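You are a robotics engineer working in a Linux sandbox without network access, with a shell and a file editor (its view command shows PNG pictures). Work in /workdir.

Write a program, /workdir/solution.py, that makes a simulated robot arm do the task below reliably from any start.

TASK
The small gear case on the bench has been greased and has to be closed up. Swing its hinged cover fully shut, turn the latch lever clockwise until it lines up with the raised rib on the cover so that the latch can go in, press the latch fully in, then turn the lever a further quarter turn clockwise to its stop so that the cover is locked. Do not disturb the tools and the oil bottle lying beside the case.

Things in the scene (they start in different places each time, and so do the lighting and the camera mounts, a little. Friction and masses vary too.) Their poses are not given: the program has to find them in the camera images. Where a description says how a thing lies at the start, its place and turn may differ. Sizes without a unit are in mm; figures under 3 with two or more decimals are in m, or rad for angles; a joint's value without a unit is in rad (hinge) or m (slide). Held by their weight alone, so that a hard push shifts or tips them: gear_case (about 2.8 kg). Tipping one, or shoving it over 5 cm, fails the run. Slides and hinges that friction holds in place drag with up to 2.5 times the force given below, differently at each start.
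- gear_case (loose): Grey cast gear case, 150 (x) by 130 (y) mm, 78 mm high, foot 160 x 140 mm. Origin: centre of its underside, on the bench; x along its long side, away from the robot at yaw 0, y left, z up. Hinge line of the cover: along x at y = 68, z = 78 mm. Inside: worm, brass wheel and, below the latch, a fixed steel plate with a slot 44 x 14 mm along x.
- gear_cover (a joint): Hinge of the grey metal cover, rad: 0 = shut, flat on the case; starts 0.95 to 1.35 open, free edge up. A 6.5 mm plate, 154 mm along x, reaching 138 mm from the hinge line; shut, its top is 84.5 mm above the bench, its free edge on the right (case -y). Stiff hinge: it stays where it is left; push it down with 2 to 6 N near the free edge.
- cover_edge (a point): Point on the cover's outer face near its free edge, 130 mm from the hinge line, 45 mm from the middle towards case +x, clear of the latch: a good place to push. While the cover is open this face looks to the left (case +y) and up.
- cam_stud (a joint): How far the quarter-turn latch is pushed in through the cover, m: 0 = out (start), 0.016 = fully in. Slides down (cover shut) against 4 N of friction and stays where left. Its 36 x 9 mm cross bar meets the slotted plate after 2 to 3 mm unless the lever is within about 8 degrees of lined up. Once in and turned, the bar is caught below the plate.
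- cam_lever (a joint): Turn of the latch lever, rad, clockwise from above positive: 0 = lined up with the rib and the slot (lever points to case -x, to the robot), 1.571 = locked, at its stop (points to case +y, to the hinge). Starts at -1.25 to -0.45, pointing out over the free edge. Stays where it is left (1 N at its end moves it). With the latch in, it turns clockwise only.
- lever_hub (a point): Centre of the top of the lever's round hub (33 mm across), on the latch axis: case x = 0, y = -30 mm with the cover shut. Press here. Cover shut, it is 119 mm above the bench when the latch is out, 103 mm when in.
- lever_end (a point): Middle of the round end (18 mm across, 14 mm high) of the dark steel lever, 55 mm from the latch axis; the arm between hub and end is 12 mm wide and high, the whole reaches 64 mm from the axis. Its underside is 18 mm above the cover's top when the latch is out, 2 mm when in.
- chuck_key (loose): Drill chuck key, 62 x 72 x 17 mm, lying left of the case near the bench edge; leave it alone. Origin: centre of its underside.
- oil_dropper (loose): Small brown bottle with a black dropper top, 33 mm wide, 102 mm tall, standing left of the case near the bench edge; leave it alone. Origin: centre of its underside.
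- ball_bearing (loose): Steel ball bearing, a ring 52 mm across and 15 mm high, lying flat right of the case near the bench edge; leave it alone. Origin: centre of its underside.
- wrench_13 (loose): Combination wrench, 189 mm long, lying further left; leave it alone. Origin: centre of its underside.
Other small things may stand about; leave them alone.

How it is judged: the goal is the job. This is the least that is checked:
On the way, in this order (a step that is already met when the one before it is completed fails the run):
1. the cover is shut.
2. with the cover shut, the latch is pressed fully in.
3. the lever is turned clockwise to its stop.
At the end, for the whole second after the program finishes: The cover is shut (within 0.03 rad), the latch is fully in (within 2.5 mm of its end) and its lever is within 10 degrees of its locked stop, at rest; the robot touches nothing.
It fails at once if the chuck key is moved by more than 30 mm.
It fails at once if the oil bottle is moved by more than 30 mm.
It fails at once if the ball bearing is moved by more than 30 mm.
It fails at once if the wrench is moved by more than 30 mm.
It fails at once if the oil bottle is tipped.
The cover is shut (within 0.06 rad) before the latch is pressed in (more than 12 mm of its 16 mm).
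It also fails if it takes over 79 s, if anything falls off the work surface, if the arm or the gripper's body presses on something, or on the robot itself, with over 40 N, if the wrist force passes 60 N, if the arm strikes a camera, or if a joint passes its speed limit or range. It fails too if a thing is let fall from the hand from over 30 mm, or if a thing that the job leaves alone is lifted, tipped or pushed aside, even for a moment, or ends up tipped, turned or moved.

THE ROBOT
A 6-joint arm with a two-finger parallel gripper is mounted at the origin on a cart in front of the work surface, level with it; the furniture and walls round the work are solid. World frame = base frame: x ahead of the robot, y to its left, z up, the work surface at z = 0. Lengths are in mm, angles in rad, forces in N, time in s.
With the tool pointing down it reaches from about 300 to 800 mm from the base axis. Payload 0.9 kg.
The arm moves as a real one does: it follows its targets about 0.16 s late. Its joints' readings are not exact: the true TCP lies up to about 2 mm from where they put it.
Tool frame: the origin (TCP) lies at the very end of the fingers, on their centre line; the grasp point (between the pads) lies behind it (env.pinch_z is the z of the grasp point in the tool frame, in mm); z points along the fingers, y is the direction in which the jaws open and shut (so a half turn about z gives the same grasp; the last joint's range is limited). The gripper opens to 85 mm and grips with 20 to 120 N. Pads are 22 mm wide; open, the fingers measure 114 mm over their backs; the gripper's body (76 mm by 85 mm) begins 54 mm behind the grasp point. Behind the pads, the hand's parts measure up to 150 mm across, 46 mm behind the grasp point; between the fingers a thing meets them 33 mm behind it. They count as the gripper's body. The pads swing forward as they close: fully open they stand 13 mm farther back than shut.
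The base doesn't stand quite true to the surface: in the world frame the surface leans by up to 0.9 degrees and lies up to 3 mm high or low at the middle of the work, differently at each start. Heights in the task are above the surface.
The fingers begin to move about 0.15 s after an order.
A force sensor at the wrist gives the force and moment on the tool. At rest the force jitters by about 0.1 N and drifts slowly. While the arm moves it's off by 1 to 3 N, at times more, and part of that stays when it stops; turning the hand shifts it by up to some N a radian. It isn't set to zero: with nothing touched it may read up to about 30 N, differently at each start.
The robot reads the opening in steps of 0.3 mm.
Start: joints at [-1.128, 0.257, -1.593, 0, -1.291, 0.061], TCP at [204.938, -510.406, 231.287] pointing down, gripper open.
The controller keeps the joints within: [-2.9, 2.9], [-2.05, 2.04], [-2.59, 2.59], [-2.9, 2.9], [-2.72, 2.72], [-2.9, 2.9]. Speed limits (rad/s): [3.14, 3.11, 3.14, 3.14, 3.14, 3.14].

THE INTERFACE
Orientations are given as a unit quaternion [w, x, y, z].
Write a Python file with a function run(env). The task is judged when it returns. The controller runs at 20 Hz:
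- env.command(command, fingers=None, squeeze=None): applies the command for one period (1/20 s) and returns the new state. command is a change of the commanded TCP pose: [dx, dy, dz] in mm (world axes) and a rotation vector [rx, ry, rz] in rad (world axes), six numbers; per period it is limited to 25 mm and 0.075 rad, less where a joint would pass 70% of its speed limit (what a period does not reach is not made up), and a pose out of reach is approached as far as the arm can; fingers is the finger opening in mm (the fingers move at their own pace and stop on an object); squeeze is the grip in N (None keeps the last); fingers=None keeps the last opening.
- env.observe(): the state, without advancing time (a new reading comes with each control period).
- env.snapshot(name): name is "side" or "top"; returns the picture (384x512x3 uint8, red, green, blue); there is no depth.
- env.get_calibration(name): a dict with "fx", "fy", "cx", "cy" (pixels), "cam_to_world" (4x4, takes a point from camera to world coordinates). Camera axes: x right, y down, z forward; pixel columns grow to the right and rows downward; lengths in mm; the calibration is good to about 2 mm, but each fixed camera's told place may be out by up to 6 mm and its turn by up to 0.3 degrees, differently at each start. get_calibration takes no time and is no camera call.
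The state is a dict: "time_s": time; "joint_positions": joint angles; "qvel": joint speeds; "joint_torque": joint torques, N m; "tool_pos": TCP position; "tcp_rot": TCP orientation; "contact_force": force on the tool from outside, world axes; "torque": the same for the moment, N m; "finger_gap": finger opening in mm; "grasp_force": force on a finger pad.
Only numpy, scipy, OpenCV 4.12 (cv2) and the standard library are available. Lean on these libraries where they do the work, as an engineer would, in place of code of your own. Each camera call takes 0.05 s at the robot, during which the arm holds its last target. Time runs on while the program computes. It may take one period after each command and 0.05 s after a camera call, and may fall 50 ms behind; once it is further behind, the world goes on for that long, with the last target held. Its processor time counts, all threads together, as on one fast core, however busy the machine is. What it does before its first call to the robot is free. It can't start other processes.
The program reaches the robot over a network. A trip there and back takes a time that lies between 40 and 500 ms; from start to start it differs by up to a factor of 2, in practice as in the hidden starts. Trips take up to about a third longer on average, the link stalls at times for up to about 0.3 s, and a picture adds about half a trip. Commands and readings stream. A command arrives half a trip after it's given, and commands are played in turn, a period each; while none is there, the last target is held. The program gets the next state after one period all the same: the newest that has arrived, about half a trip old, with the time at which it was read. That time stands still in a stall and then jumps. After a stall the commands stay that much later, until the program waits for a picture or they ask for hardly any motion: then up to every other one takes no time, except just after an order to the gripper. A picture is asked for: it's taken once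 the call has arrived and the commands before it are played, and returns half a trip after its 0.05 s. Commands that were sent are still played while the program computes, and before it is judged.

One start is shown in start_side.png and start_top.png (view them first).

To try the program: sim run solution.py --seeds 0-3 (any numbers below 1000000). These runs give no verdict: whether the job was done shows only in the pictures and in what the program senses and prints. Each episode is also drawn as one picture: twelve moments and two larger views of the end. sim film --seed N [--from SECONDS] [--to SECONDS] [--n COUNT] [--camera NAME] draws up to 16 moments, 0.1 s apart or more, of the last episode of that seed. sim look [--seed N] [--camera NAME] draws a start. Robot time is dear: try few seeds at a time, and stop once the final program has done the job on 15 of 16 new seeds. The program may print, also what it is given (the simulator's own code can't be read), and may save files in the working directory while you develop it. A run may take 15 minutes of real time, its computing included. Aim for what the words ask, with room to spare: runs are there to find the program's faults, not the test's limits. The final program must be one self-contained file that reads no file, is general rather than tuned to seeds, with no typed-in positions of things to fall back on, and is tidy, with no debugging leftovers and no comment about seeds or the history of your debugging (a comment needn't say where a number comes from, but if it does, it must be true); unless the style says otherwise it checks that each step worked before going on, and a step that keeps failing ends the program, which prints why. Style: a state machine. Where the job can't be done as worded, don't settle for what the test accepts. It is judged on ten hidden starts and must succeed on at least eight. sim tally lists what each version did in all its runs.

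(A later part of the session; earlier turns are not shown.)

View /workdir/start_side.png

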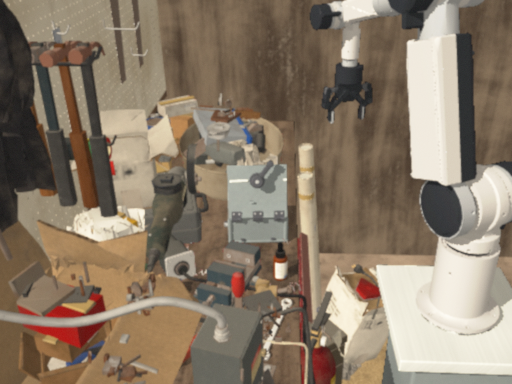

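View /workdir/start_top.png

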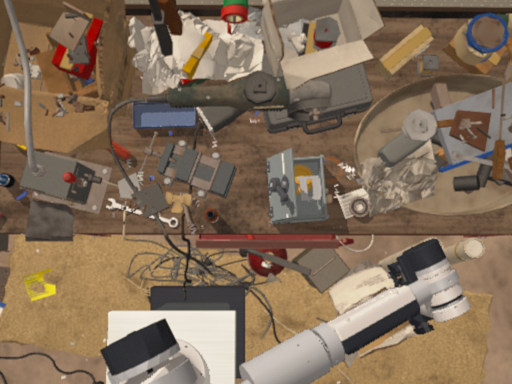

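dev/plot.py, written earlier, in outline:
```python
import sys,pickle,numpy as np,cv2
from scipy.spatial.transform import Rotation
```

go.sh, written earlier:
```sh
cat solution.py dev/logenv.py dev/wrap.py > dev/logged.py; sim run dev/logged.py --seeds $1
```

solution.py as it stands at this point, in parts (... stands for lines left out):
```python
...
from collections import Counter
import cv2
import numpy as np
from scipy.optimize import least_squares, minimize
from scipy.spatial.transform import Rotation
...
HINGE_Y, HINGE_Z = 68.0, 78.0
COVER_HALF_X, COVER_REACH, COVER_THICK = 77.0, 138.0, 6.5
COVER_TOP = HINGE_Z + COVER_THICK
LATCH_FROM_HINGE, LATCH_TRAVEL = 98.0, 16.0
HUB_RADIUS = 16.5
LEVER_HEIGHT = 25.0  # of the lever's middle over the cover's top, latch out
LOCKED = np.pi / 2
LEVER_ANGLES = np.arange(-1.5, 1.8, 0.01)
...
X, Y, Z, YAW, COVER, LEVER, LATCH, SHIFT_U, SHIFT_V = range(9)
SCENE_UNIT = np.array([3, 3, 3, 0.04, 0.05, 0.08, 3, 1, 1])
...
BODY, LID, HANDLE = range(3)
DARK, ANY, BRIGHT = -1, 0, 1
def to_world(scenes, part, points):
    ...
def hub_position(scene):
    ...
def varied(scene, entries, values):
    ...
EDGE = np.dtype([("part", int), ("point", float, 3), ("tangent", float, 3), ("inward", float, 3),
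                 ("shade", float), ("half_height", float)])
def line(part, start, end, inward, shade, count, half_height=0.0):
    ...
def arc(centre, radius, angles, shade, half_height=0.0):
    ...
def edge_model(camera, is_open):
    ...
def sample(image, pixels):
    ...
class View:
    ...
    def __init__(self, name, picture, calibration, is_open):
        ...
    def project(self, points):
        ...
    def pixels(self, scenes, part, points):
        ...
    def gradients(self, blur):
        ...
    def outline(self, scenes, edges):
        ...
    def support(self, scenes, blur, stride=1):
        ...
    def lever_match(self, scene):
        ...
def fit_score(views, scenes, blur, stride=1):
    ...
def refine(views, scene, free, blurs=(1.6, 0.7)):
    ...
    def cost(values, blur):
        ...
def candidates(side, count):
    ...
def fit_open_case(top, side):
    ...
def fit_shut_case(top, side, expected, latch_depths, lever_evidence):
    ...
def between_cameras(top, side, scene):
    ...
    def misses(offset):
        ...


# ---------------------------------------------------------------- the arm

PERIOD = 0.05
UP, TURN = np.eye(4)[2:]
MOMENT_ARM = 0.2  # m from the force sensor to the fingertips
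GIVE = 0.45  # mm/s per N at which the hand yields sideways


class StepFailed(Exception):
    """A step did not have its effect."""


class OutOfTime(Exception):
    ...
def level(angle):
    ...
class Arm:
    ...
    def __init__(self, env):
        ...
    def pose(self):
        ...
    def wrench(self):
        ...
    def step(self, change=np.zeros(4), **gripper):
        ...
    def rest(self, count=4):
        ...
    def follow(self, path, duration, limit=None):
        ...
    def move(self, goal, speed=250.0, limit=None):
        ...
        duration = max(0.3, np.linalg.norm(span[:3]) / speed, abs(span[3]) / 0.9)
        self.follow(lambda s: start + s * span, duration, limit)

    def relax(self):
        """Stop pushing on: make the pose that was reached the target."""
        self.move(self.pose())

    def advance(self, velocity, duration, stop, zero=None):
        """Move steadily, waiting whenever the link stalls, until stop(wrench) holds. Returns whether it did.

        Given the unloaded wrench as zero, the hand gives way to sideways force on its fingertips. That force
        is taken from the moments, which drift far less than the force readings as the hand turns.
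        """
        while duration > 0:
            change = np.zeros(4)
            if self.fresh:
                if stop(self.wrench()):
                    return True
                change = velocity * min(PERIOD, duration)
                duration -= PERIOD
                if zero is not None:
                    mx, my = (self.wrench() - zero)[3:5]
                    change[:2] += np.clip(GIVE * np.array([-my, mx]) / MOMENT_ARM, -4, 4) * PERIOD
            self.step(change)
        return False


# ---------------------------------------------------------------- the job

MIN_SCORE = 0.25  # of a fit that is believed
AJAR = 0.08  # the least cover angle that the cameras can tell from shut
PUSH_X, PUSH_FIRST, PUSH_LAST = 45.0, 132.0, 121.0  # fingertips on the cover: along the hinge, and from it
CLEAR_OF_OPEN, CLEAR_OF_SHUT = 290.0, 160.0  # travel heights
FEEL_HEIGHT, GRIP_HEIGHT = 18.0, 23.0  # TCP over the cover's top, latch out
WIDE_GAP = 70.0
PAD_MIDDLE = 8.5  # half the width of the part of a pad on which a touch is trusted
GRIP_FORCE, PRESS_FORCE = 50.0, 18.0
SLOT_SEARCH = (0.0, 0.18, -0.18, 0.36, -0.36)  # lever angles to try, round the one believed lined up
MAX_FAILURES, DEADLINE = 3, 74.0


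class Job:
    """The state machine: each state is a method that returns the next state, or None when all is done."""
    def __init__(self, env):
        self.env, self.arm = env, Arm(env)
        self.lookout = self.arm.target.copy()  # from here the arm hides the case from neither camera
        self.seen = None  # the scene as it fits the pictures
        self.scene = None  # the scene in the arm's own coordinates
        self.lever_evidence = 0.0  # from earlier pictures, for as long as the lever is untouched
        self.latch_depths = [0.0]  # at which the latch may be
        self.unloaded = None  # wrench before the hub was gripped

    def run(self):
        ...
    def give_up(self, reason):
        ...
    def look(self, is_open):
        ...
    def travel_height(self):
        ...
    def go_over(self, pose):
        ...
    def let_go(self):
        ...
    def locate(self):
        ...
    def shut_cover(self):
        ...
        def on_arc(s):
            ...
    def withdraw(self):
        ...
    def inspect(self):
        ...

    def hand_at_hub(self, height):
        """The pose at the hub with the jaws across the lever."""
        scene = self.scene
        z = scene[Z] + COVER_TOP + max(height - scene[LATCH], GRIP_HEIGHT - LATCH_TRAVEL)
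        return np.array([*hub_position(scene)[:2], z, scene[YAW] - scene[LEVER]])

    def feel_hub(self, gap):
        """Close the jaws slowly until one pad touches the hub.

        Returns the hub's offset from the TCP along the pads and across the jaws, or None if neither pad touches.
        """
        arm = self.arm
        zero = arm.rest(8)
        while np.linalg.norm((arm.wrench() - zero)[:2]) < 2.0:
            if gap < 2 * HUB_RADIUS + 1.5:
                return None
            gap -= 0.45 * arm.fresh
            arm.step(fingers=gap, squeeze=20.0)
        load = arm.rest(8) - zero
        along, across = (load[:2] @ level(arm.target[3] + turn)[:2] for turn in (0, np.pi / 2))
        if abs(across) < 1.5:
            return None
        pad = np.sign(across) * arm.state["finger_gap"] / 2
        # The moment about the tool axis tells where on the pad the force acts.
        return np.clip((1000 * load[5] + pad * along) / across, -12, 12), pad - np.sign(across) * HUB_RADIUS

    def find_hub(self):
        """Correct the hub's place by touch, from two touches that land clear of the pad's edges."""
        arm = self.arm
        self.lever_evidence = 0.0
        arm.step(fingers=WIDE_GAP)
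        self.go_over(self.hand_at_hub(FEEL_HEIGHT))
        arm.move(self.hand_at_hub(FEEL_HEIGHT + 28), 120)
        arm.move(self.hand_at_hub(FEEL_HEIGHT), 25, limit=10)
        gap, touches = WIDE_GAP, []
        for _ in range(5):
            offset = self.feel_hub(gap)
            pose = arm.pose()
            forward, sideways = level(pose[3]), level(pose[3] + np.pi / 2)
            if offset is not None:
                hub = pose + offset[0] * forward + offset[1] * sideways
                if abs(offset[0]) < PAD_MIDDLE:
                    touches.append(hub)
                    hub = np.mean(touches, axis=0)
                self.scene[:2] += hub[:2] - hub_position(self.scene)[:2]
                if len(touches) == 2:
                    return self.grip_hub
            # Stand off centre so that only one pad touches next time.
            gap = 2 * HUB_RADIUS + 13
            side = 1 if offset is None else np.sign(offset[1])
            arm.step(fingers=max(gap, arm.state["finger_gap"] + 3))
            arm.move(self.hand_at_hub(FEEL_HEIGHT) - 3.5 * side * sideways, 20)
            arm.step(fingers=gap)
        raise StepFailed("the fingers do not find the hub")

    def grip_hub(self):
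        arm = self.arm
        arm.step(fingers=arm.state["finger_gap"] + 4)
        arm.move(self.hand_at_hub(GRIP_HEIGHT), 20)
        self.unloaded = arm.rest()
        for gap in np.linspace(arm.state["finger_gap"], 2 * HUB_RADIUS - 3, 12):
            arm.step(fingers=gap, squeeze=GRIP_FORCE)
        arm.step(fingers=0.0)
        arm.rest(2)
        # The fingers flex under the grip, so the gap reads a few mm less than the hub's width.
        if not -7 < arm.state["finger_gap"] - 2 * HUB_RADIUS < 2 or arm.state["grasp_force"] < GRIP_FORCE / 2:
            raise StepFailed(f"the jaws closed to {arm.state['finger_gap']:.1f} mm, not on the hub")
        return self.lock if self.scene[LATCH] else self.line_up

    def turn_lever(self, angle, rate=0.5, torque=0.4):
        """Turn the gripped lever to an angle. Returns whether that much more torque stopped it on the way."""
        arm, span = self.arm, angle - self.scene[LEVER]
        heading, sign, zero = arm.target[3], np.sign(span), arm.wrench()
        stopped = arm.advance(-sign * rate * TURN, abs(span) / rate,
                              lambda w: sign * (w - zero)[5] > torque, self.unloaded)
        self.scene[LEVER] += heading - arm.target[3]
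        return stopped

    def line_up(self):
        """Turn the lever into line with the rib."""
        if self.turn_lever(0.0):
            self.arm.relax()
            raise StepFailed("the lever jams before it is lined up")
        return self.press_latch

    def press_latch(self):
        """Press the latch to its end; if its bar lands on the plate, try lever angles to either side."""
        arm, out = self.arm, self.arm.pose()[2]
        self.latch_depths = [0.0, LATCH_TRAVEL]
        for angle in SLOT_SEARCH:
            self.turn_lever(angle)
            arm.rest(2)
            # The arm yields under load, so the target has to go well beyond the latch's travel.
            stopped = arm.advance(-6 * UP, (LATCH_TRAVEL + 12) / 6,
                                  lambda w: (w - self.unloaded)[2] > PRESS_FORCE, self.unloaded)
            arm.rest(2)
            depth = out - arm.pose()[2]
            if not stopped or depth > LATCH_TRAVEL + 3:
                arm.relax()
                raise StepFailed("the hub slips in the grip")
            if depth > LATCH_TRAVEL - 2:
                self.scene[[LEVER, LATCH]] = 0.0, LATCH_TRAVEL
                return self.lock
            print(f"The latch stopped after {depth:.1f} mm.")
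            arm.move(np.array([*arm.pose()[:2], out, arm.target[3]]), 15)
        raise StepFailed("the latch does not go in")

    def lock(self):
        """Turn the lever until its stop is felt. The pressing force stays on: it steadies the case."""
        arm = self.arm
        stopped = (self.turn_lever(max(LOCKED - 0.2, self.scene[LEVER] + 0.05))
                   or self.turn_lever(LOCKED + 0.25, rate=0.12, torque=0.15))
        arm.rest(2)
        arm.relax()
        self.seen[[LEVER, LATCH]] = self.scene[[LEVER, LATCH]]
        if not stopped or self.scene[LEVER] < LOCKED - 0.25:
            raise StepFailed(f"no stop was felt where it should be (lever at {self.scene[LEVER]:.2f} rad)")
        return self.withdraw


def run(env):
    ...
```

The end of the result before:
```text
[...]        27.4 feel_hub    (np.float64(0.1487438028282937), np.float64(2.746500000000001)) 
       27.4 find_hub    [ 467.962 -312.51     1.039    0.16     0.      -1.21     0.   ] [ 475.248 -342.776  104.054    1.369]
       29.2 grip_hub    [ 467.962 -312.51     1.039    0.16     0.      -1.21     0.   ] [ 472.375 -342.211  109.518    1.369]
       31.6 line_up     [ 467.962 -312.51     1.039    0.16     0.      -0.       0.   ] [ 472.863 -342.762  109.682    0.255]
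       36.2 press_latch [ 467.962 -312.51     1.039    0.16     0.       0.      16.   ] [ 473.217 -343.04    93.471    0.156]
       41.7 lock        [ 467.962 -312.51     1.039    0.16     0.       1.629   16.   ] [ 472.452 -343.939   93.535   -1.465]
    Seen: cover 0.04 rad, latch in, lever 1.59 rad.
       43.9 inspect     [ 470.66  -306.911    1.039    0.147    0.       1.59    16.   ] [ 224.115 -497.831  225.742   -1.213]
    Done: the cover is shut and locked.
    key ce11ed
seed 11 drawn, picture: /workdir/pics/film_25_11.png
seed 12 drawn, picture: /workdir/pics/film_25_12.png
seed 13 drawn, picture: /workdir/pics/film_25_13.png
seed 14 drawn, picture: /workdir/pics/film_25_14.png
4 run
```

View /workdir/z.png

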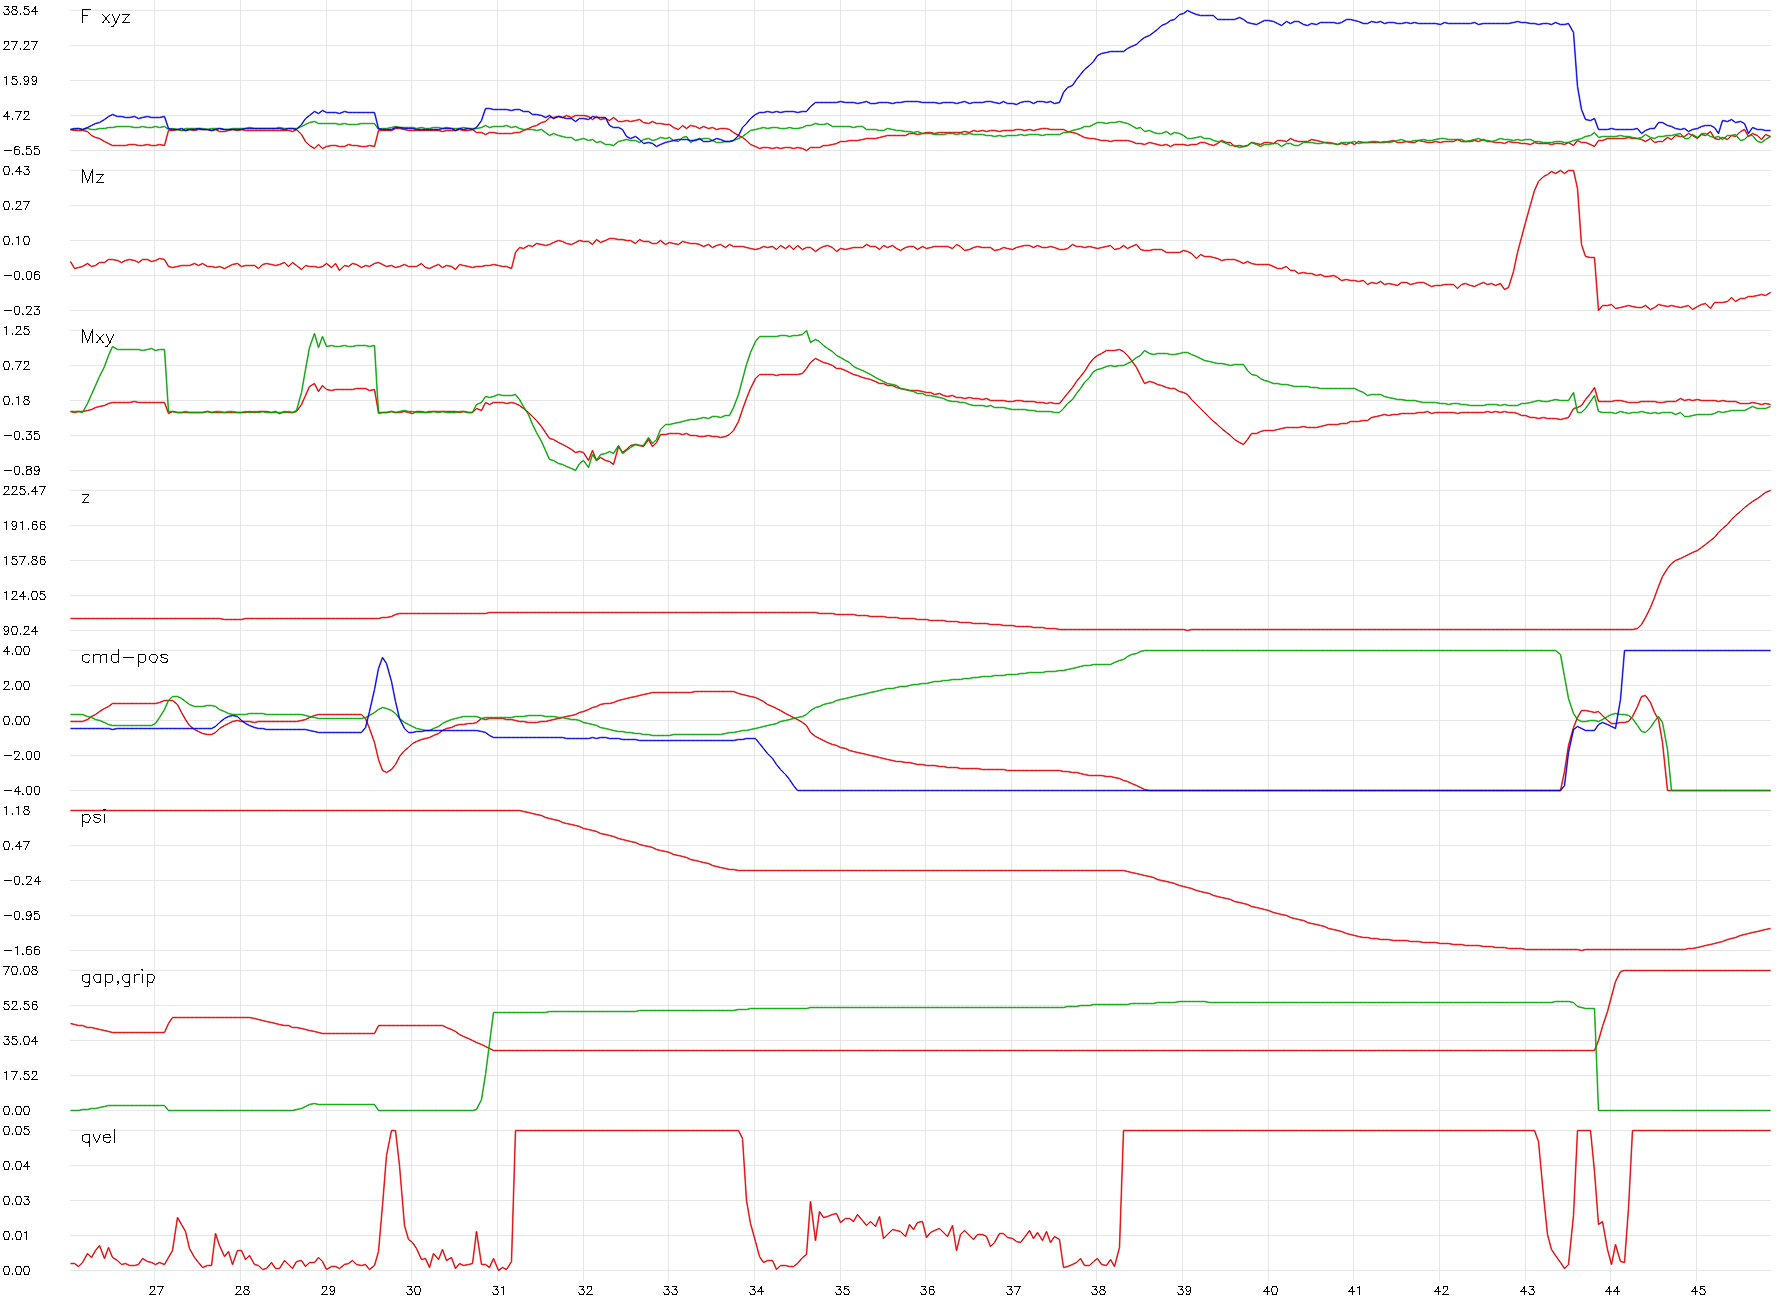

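```bash
cd /workdir; python3 dev/plot.py faf7a6 12 48; cp z.png z2.png; python3 dev/plot.py 0119a7 28 61
python3 - <<'E'
import sys; sys.path.insert(0,'dev')
from plot import *
import glob
for f in glob.glob('data/run_*'):
    d,L,g,psi=load(f[9:15]); t=g('time_s'); dt=np.diff(t); print(f[9:15],(dt==0).mean().round(3),np.sort(dt)[-8:].round(2))
E
```

View /workdir/z2.png

View /workdir/z.png

```text
515f13 0.0 [0.05 0.05 0.05 0.05 0.05 0.05 0.05 0.47]
ce11ed 0.0 [0.05 0.05 0.05 0.05 0.05 0.05 0.05 0.54]
0119a7 0.005 [0.05 0.05 0.05 0.05 0.2  0.2  0.4  0.58]
f47eb9 0.0 [0.05 0.05 0.05 0.05 0.05 0.05 0.05 0.48]
209dd9 0.008 [0.05 0.05 0.05 0.05 0.05 0.19 0.23 0.48]
f6c246 0.0 [0.05 0.05 0.05 0.05 0.05 0.05 0.45 0.51]
faf7a6 0.001 [0.05 0.05 0.09 0.11 0.14 0.55 0.56 0.62]
69944c 0.0 [0.05 0.05 0.05 0.05 0.05 0.41 0.43 0.49]
47caed 0.001 [0.05 0.05 0.05 0.05 0.05 0.13 0.51 0.59]
```

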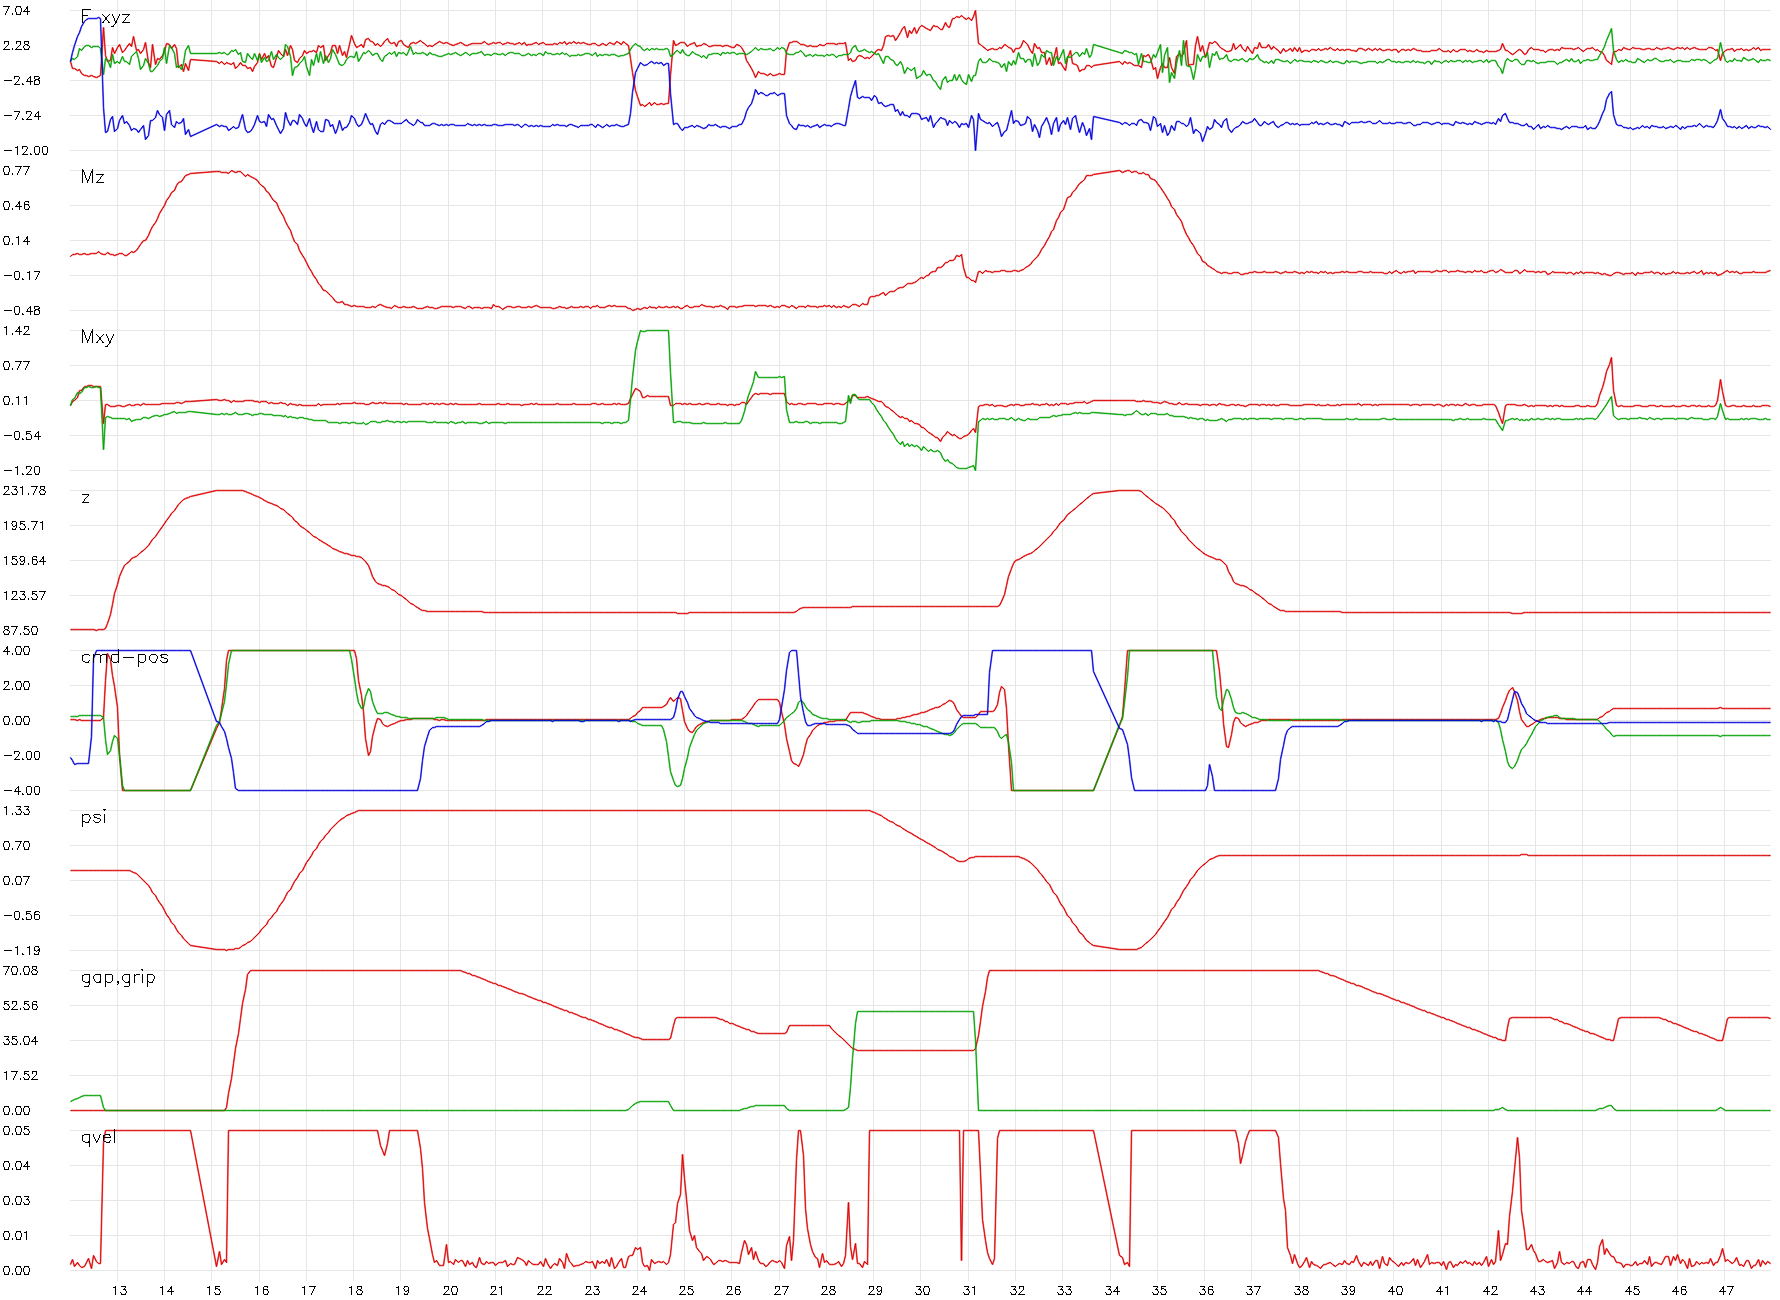

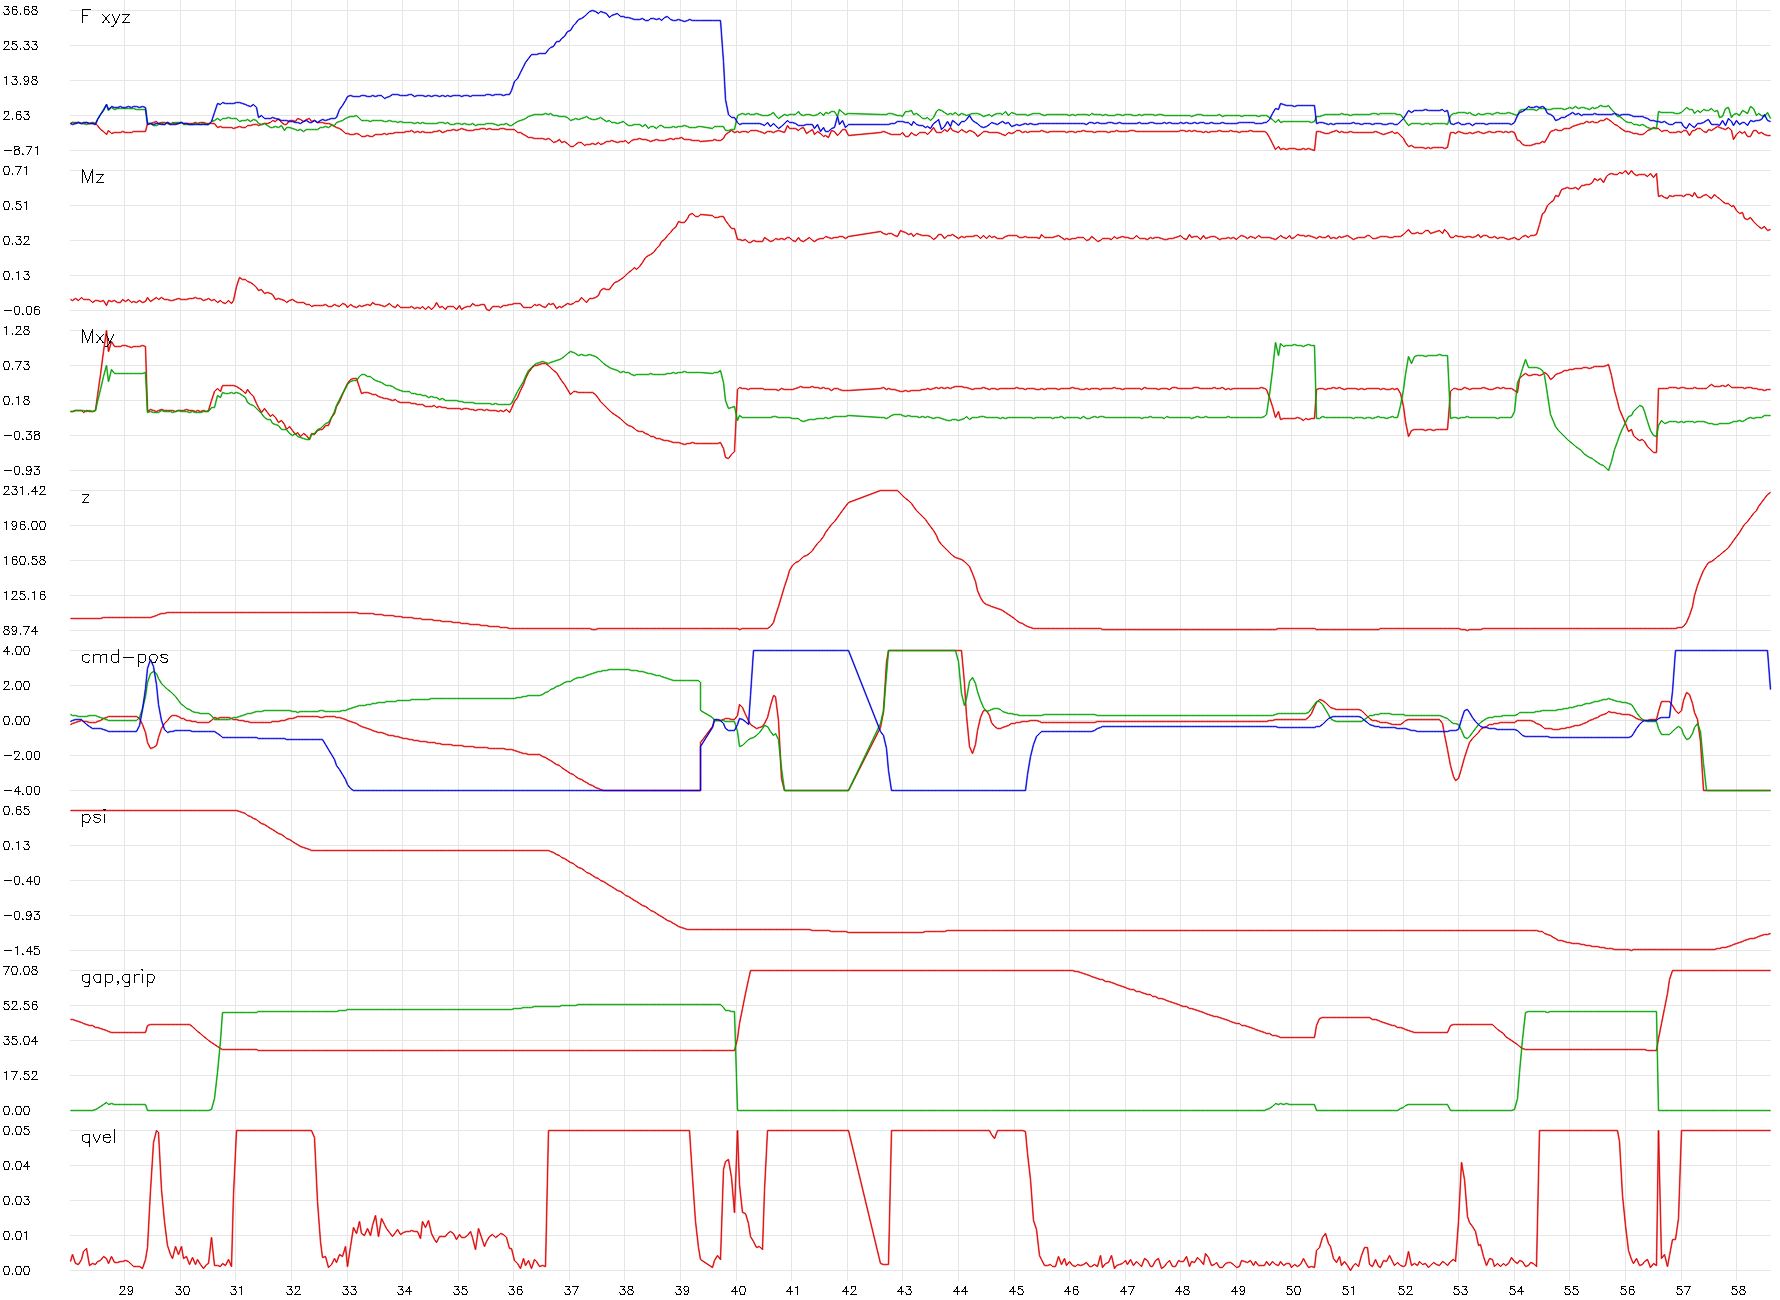

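```bash
cd /workdir; python3 - <<'E'
s=open('solution.py').read()
def rep(a,b):
    global s
    assert s.count(a)==1,a
    s=s.replace(a,b)
def between(a,b,new):
    global s
    i=s.index(a); j=s.index(b,i); s=s[:i]+new+s[j:]
rep('GIVE = 0.45  # mm/s per N at which the hand yields sideways','GIVE = np.array([0.45, 0.45, 0.25])  # mm/s per N at which the hand yields')
between('    def advance(','# ---------------------------------------------------------------- the job','''    def advance(self, velocity, duration, stop, unloaded=None, preload=None):
        """Move steadily, waiting whenever the link stalls, until stop(wrench) holds. Returns whether it did.

        Given the unloaded wrench, the hand yields to sideways force on its fingertips, and given a preload
        it keeps pressing down with that force. The sideways force is taken from the moments, which drift
        far less than the force readings as the hand turns.
        """
        while duration > 0:
            change = np.zeros(4)
            if self.fresh:
                if stop(self.wrench()):
                    return True
                change = velocity * min(PERIOD, duration)
                duration -= PERIOD
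                if unloaded is not None:
                    fz, mx, my = (self.wrench() - unloaded)[2:5]
                    excess = [-my / MOMENT_ARM, mx / MOMENT_ARM, fz - preload if preload else 0.0]
                    change[:3] += np.clip(GIVE * excess, -4, 4) * PERIOD
            self.step(change)
        return False


''')
rep('GRIP_FORCE, PRESS_FORCE = 50.0, 18.0','''GRIP_FORCE, PRESS_FORCE, LOCK_PRELOAD = 50.0, 18.0, 15.0
TORQUE_WINDOW = 0.07  # rad of turn over which a rise in torque is measured''')
rep('''        self.unloaded = None  # wrench before the hub was gripped
''','''        self.unloaded = None  # wrench before the hub was gripped
        self.torques = []  # heading and torque readings since the hub was gripped
''')
rep('''        self.unloaded = arm.rest()
''','''        self.unloaded, self.torques = arm.rest(), []
''')
between('    def feel_hub','    def grip_hub','''    def feel_hub(self, gap):
        """Close the jaws slowly from the given gap until one pad touches the hub.

        Returns the hub's offset from the TCP along the pads and across the jaws. The first is None if
        the hub is so well centred between the jaws that neither pad touches it.
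        """
        arm = self.arm
        zero = arm.rest(8)
        while np.linalg.norm((arm.wrench() - zero)[:2]) < 2.0 and gap > 2 * HUB_RADIUS + 1.5:
            gap -= 0.45 * arm.fresh
            arm.step(fingers=gap, squeeze=20.0)
        load = arm.rest(8) - zero
        along, across = (load[:2] @ level(arm.target[3] + turn)[:2] for turn in (0, np.pi / 2))
        if abs(across) < 2.0:
            return None, 0.0
        pad = np.sign(across) * arm.state["finger_gap"] / 2
        # The moment about the tool axis tells where on the pad the force acts.
        return np.clip((1000 * load[5] + pad * along) / across, -12, 12), pad - np.sign(across) * HUB_RADIUS

    def find_hub(self):
        """Correct the hub's place by touch, from two touches that land clear of the pad's edges."""
        arm = self.arm
        self.lever_evidence = 0.0
        arm.step(fingers=WIDE_GAP)
        self.go_over(self.hand_at_hub(FEEL_HEIGHT))
        arm.move(self.hand_at_hub(FEEL_HEIGHT + 28), 120)
        arm.move(self.hand_at_hub(FEEL_HEIGHT), 25, limit=10)
        gap, touches = WIDE_GAP, []
        for _ in range(5):
            along, across = self.feel_hub(gap)
            pose = arm.pose()
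            sideways = level(pose[3] + np.pi / 2)
            hub = pose + (along or 0.0) * level(pose[3]) + across * sideways
            if along is not None and abs(along) < PAD_MIDDLE:
                touches.append(hub)
                hub = np.mean(touches, axis=0)
            self.scene[:2] += hub[:2] - hub_position(self.scene)[:2]
            if len(touches) == 2:
                return self.grip_hub
            # Stand off centre so that only one pad touches next time.
            gap = 2 * HUB_RADIUS + 15
            arm.step(fingers=max(gap, arm.state["finger_gap"] + 3))
            arm.move(self.hand_at_hub(FEEL_HEIGHT) - np.copysign(4.5, across) * sideways, 20)
            arm.step(fingers=gap)
        raise StepFailed("the fingers do not find the hub")

''')
between('    def turn_lever','    def press_latch','''    def torque_rise(self, wrench):
        """The rise in torque over the last bit of turn. The sensor's zero wanders too much over longer turns."""
        heading = self.arm.pose()[3]
        self.torques.append((heading, wrench[5]))
        earlier = (torque for then, torque in reversed(self.torques) if abs(then - heading) > TORQUE_WINDOW)
        return wrench[5] - next(earlier, self.torques[0][1])

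    def turn_lever(self, angle, rate=0.5, torque=0.45):
        """Turn the gripped lever to an angle. Returns whether that rise in torque stopped it on the way."""
        arm, span = self.arm, angle - self.scene[LEVER]
        heading, sign = arm.target[3], np.sign(span)
        stopped = arm.advance(-sign * rate * TURN, abs(span) / rate, lambda w: sign * self.torque_rise(w) > torque,
                              self.unloaded, LOCK_PRELOAD if self.scene[LATCH] else None)
        self.scene[LEVER] += heading - arm.target[3]
        return stopped

    def line_up(self):
        """Turn the lever into line with the rib."""
        if self.turn_lever(0.0):
            self.arm.relax()
            raise StepFailed("the lever jams before it is lined up")
        return self.press_latch

''')
rep('''"""Turn the lever until its stop is felt. The pressing force stays on: it steadies the case."""''','''"""Turn the lever until its stop is felt, pressing down meanwhile, which steadies the case."""''')
rep('self.scene[LEVER] + 0.05','self.scene[LEVER] + 0.1')
rep('rate=0.12, torque=0.15','rate=0.1, torque=0.2')
rep('LOCKED - 0.2, self','LOCKED - 0.17, self')
open('solution.py','w').write(s)
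E
sed -i 's/, r if n/, np.array(r,float) if n/' dev/wrap.py
sh dev/go.sh 12-15;  python3 dev/plot.py faf7a6 20 61
```

View /workdir/z.png

```text
seed 12: ran (45.48 s, 1.83 s of it while the program computed)
  peaks (forces smoothed over 0.04 s; joint_speed as a share of its limit): {'wrist_N': 29.88, 'joint_speed': 0.32}
  printed:
        0.0 locate      [ 486.932 -311.976    0.       0.249    1.147    0.       0.   ] [ 204.829 -510.123  230.739   -1.189]
       12.4 shut_cover  [ 486.932 -311.976    3.002    0.249    0.       0.       0.   ] [ 543.491 -351.772   87.502    0.249]
    Seen: cover 0.04 rad, latch out, lever -1.08 rad.
       14.6 inspect     [ 486.791 -308.553    3.002    0.251    0.      -1.08     0.   ] [ 224.37  -499.906  225.367   -1.101]
       24.5 feel_hub    [-3.172  1.266] 
       26.9 feel_hub    [-0.251  3.733] 
       26.9 find_hub    [ 484.057 -311.419    3.002    0.251    0.      -1.08     0.   ] [ 495.034 -341.286  106.001    1.331]
       28.7 grip_hub    [ 484.057 -311.419    3.002    0.251    0.      -1.08     0.   ] [ 491.171 -340.584  111.524    1.331]
       30.9 line_up     [ 484.057 -311.419    3.002    0.251    0.      -0.       0.   ] [ 491.45  -340.941  111.602    0.354]
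       35.6 press_latch [ 484.057 -311.419    3.002    0.251    0.       0.      16.   ] [ 491.954 -341.154   95.154    0.247]
       41.2 lock        [ 484.057 -311.419    3.002    0.251    0.       1.611   16.   ] [ 491.455 -341.989   95.414   -1.356]
    Seen: cover 0.04 rad, latch in, lever 1.56 rad.
       43.6 inspect     [ 487.035 -308.668    3.002    0.238    0.       1.56    16.   ] [ 226.212 -496.628  224.669   -1.205]
    Done: the cover is shut and locked.
    key faf7a6
seed 13: ran (46.95 s, 1.82 s of it while the program computed)
  peaks (forces smoothed over 0.04 s; joint_speed as a share of its limit): {'wrist_N': 29.41, 'joint_speed': 0.34}
  printed:
        0.0 locate      [ 463.031 -301.227    0.       0.042    1.21     0.       0.   ] [ 204.822 -510.117  230.738   -1.189]
       13.6 shut_cover  [ 463.031 -301.227   -1.145    0.042    0.       0.       0.   ] [ 510.239 -351.695   83.355    0.042]
    Seen: cover 0.02 rad, latch out, lever -0.61 rad.
       15.6 inspect     [ 462.802 -297.681   -1.145    0.042    0.      -0.61     0.   ] [ 220.442 -500.76   225.611   -1.124]
       24.8 feel_hub    [nan  0.] 
       27.3 feel_hub    [-2.677  3.898] 
       29.7 feel_hub    [0.231 3.898] 
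       29.7 find_hub    [ 460.438 -299.84    -1.145    0.042    0.      -0.61     0.   ] [ 464.053 -333.233  102.092    0.652]
       31.4 grip_hub    [ 460.438 -299.84    -1.145    0.042    0.      -0.61     0.   ] [ 461.632 -329.795  107.327    0.652]
       32.7 line_up     [ 460.438 -299.84    -1.145    0.042    0.       0.       0.   ] [ 461.506 -329.568  107.381    0.128]
       37.2 press_latch [ 460.438 -299.84    -1.145    0.042    0.       0.      16.   ] [ 461.58  -329.44    91.033    0.043]
       43.0 lock        [ 460.438 -299.84    -1.145    0.042    0.       1.606   16.   ] [ 461.234 -328.601   91.181   -1.56 ]
    Seen: cover 0.02 rad, latch in, lever 1.59 rad.
       45.2 inspect     [ 462.319 -296.829   -1.145    0.015    0.       1.59    16.   ] [ 221.057 -498.867  229.055   -1.217]
    Done: the cover is shut and locked.
    key 0119a7
seed 14: ran (45.32 s, 1.58 s of it while the program computed)
  peaks (forces smoothed over 0.04 s; joint_speed as a share of its limit): {'wrist_N': 30.25, 'joint_speed': 0.33}
  printed:
        0.0 locate      [ 471.145 -309.477    0.       0.158    1.049    0.       0.   ] [ 204.826 -510.124  230.739   -1.189]
       12.3 shut_cover  [ 471.145 -309.477    1.037    0.158    0.       0.       0.   ] [ 523.883 -354.2     85.537    0.158]
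    Seen: cover 0.02 rad, latch out, lever -1.22 rad.
       14.3 inspect     [ 470.709 -307.169    1.037    0.157    0.      -1.22     0.   ] [ 221.937 -500.665  225.482   -1.111]
       24.3 feel_hub    [-5.407  0.937] 
       26.8 feel_hub    [0.457 3.733] 
       26.8 find_hub    [ 467.989 -312.073    1.037    0.157    0.      -1.22     0.   ] [ 476.132 -342.66   104.05     1.377]
       28.5 grip_hub    [ 467.989 -312.073    1.037    0.157    0.      -1.22     0.   ] [ 472.299 -341.776  109.539    1.377]
       31.0 line_up     [ 467.989 -312.073    1.037    0.157    0.      -0.       0.   ] [ 473.131 -342.594  109.681    0.262]
       35.6 press_latch [ 467.989 -312.073    1.037    0.157    0.       0.      16.   ] [ 473.464 -342.895   93.471    0.156]
       41.3 lock        [ 467.989 -312.073    1.037    0.157    0.       1.626   16.   ] [ 472.167 -344.325   93.792   -1.465]
    Seen: cover 0.02 rad, latch in, lever 1.58 rad.
       43.5 inspect     [ 470.814 -307.142    1.037    0.145    0.       1.58    16.   ] [ 224.116 -497.864  225.753   -1.213]
    Done: the cover is shut and locked.
    key ce11ed
seed 15: ran (45.48 s, 1.62 s of it while the program computed)
  peaks (forces smoothed over 0.04 s; joint_speed as a share of its limit): {'wrist_N': 28.26, 'joint_speed': 0.31}
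  printed:
        0.0 locate      [ 458.719 -265.001    0.       0.106    1.205    0.       0.   ] [ 204.828 -510.121  230.744   -1.189]
       14.1 shut_cover  [ 458.719 -265.001   -3.769    0.106    0.       0.       0.   ] [ 509.108 -312.306   80.731    0.106]
    Seen: cover 0.00 rad, latch out, lever -1.00 rad.
       16.1 inspect     [ 458.455 -260.374   -3.769    0.102    0.      -1.       0.   ] [ 222.94  -497.195  227.64    -1.111]
       25.6 feel_hub    [ 1.431 -1.924] 
       28.1 feel_hub    [-4.841 -3.24 ] 
       28.1 find_hub    [ 460.481 -262.994   -3.769    0.102    0.      -1.       0.   ] [ 461.375 -289.171   99.634    1.103]
       29.9 grip_hub    [ 460.481 -262.994   -3.769    0.102    0.      -1.       0.   ] [ 463.585 -293.085  104.533    1.102]
       31.9 line_up     [ 460.481 -262.994   -3.769    0.102    0.      -0.       0.   ] [ 464.794 -294.551  104.594    0.216]
       35.8 press_latch [ 460.481 -262.994   -3.769    0.102    0.       0.      16.   ] [ 465.093 -294.625   88.24     0.102]
       41.3 lock        [ 460.481 -262.994   -3.769    0.102    0.       1.601   16.   ] [ 462.724 -297.6     88.408   -1.488]
    Seen: cover 0.01 rad, latch in, lever 1.59 rad.
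       43.6 inspect     [ 458.268 -259.993   -3.769    0.102    0.       1.59    16.   ] [ 222.171 -495.815  228.562   -1.213]
    Done: the cover is shut and locked.
    key a9b6b0
seed 12 drawn, picture: /workdir/pics/film_29_12.png
seed 13 drawn, picture: /workdir/pics/film_29_13.png
seed 14 drawn, picture: /workdir/pics/film_29_14.png
seed 15 drawn, picture: /workdir/pics/film_29_15.png
4 run
```

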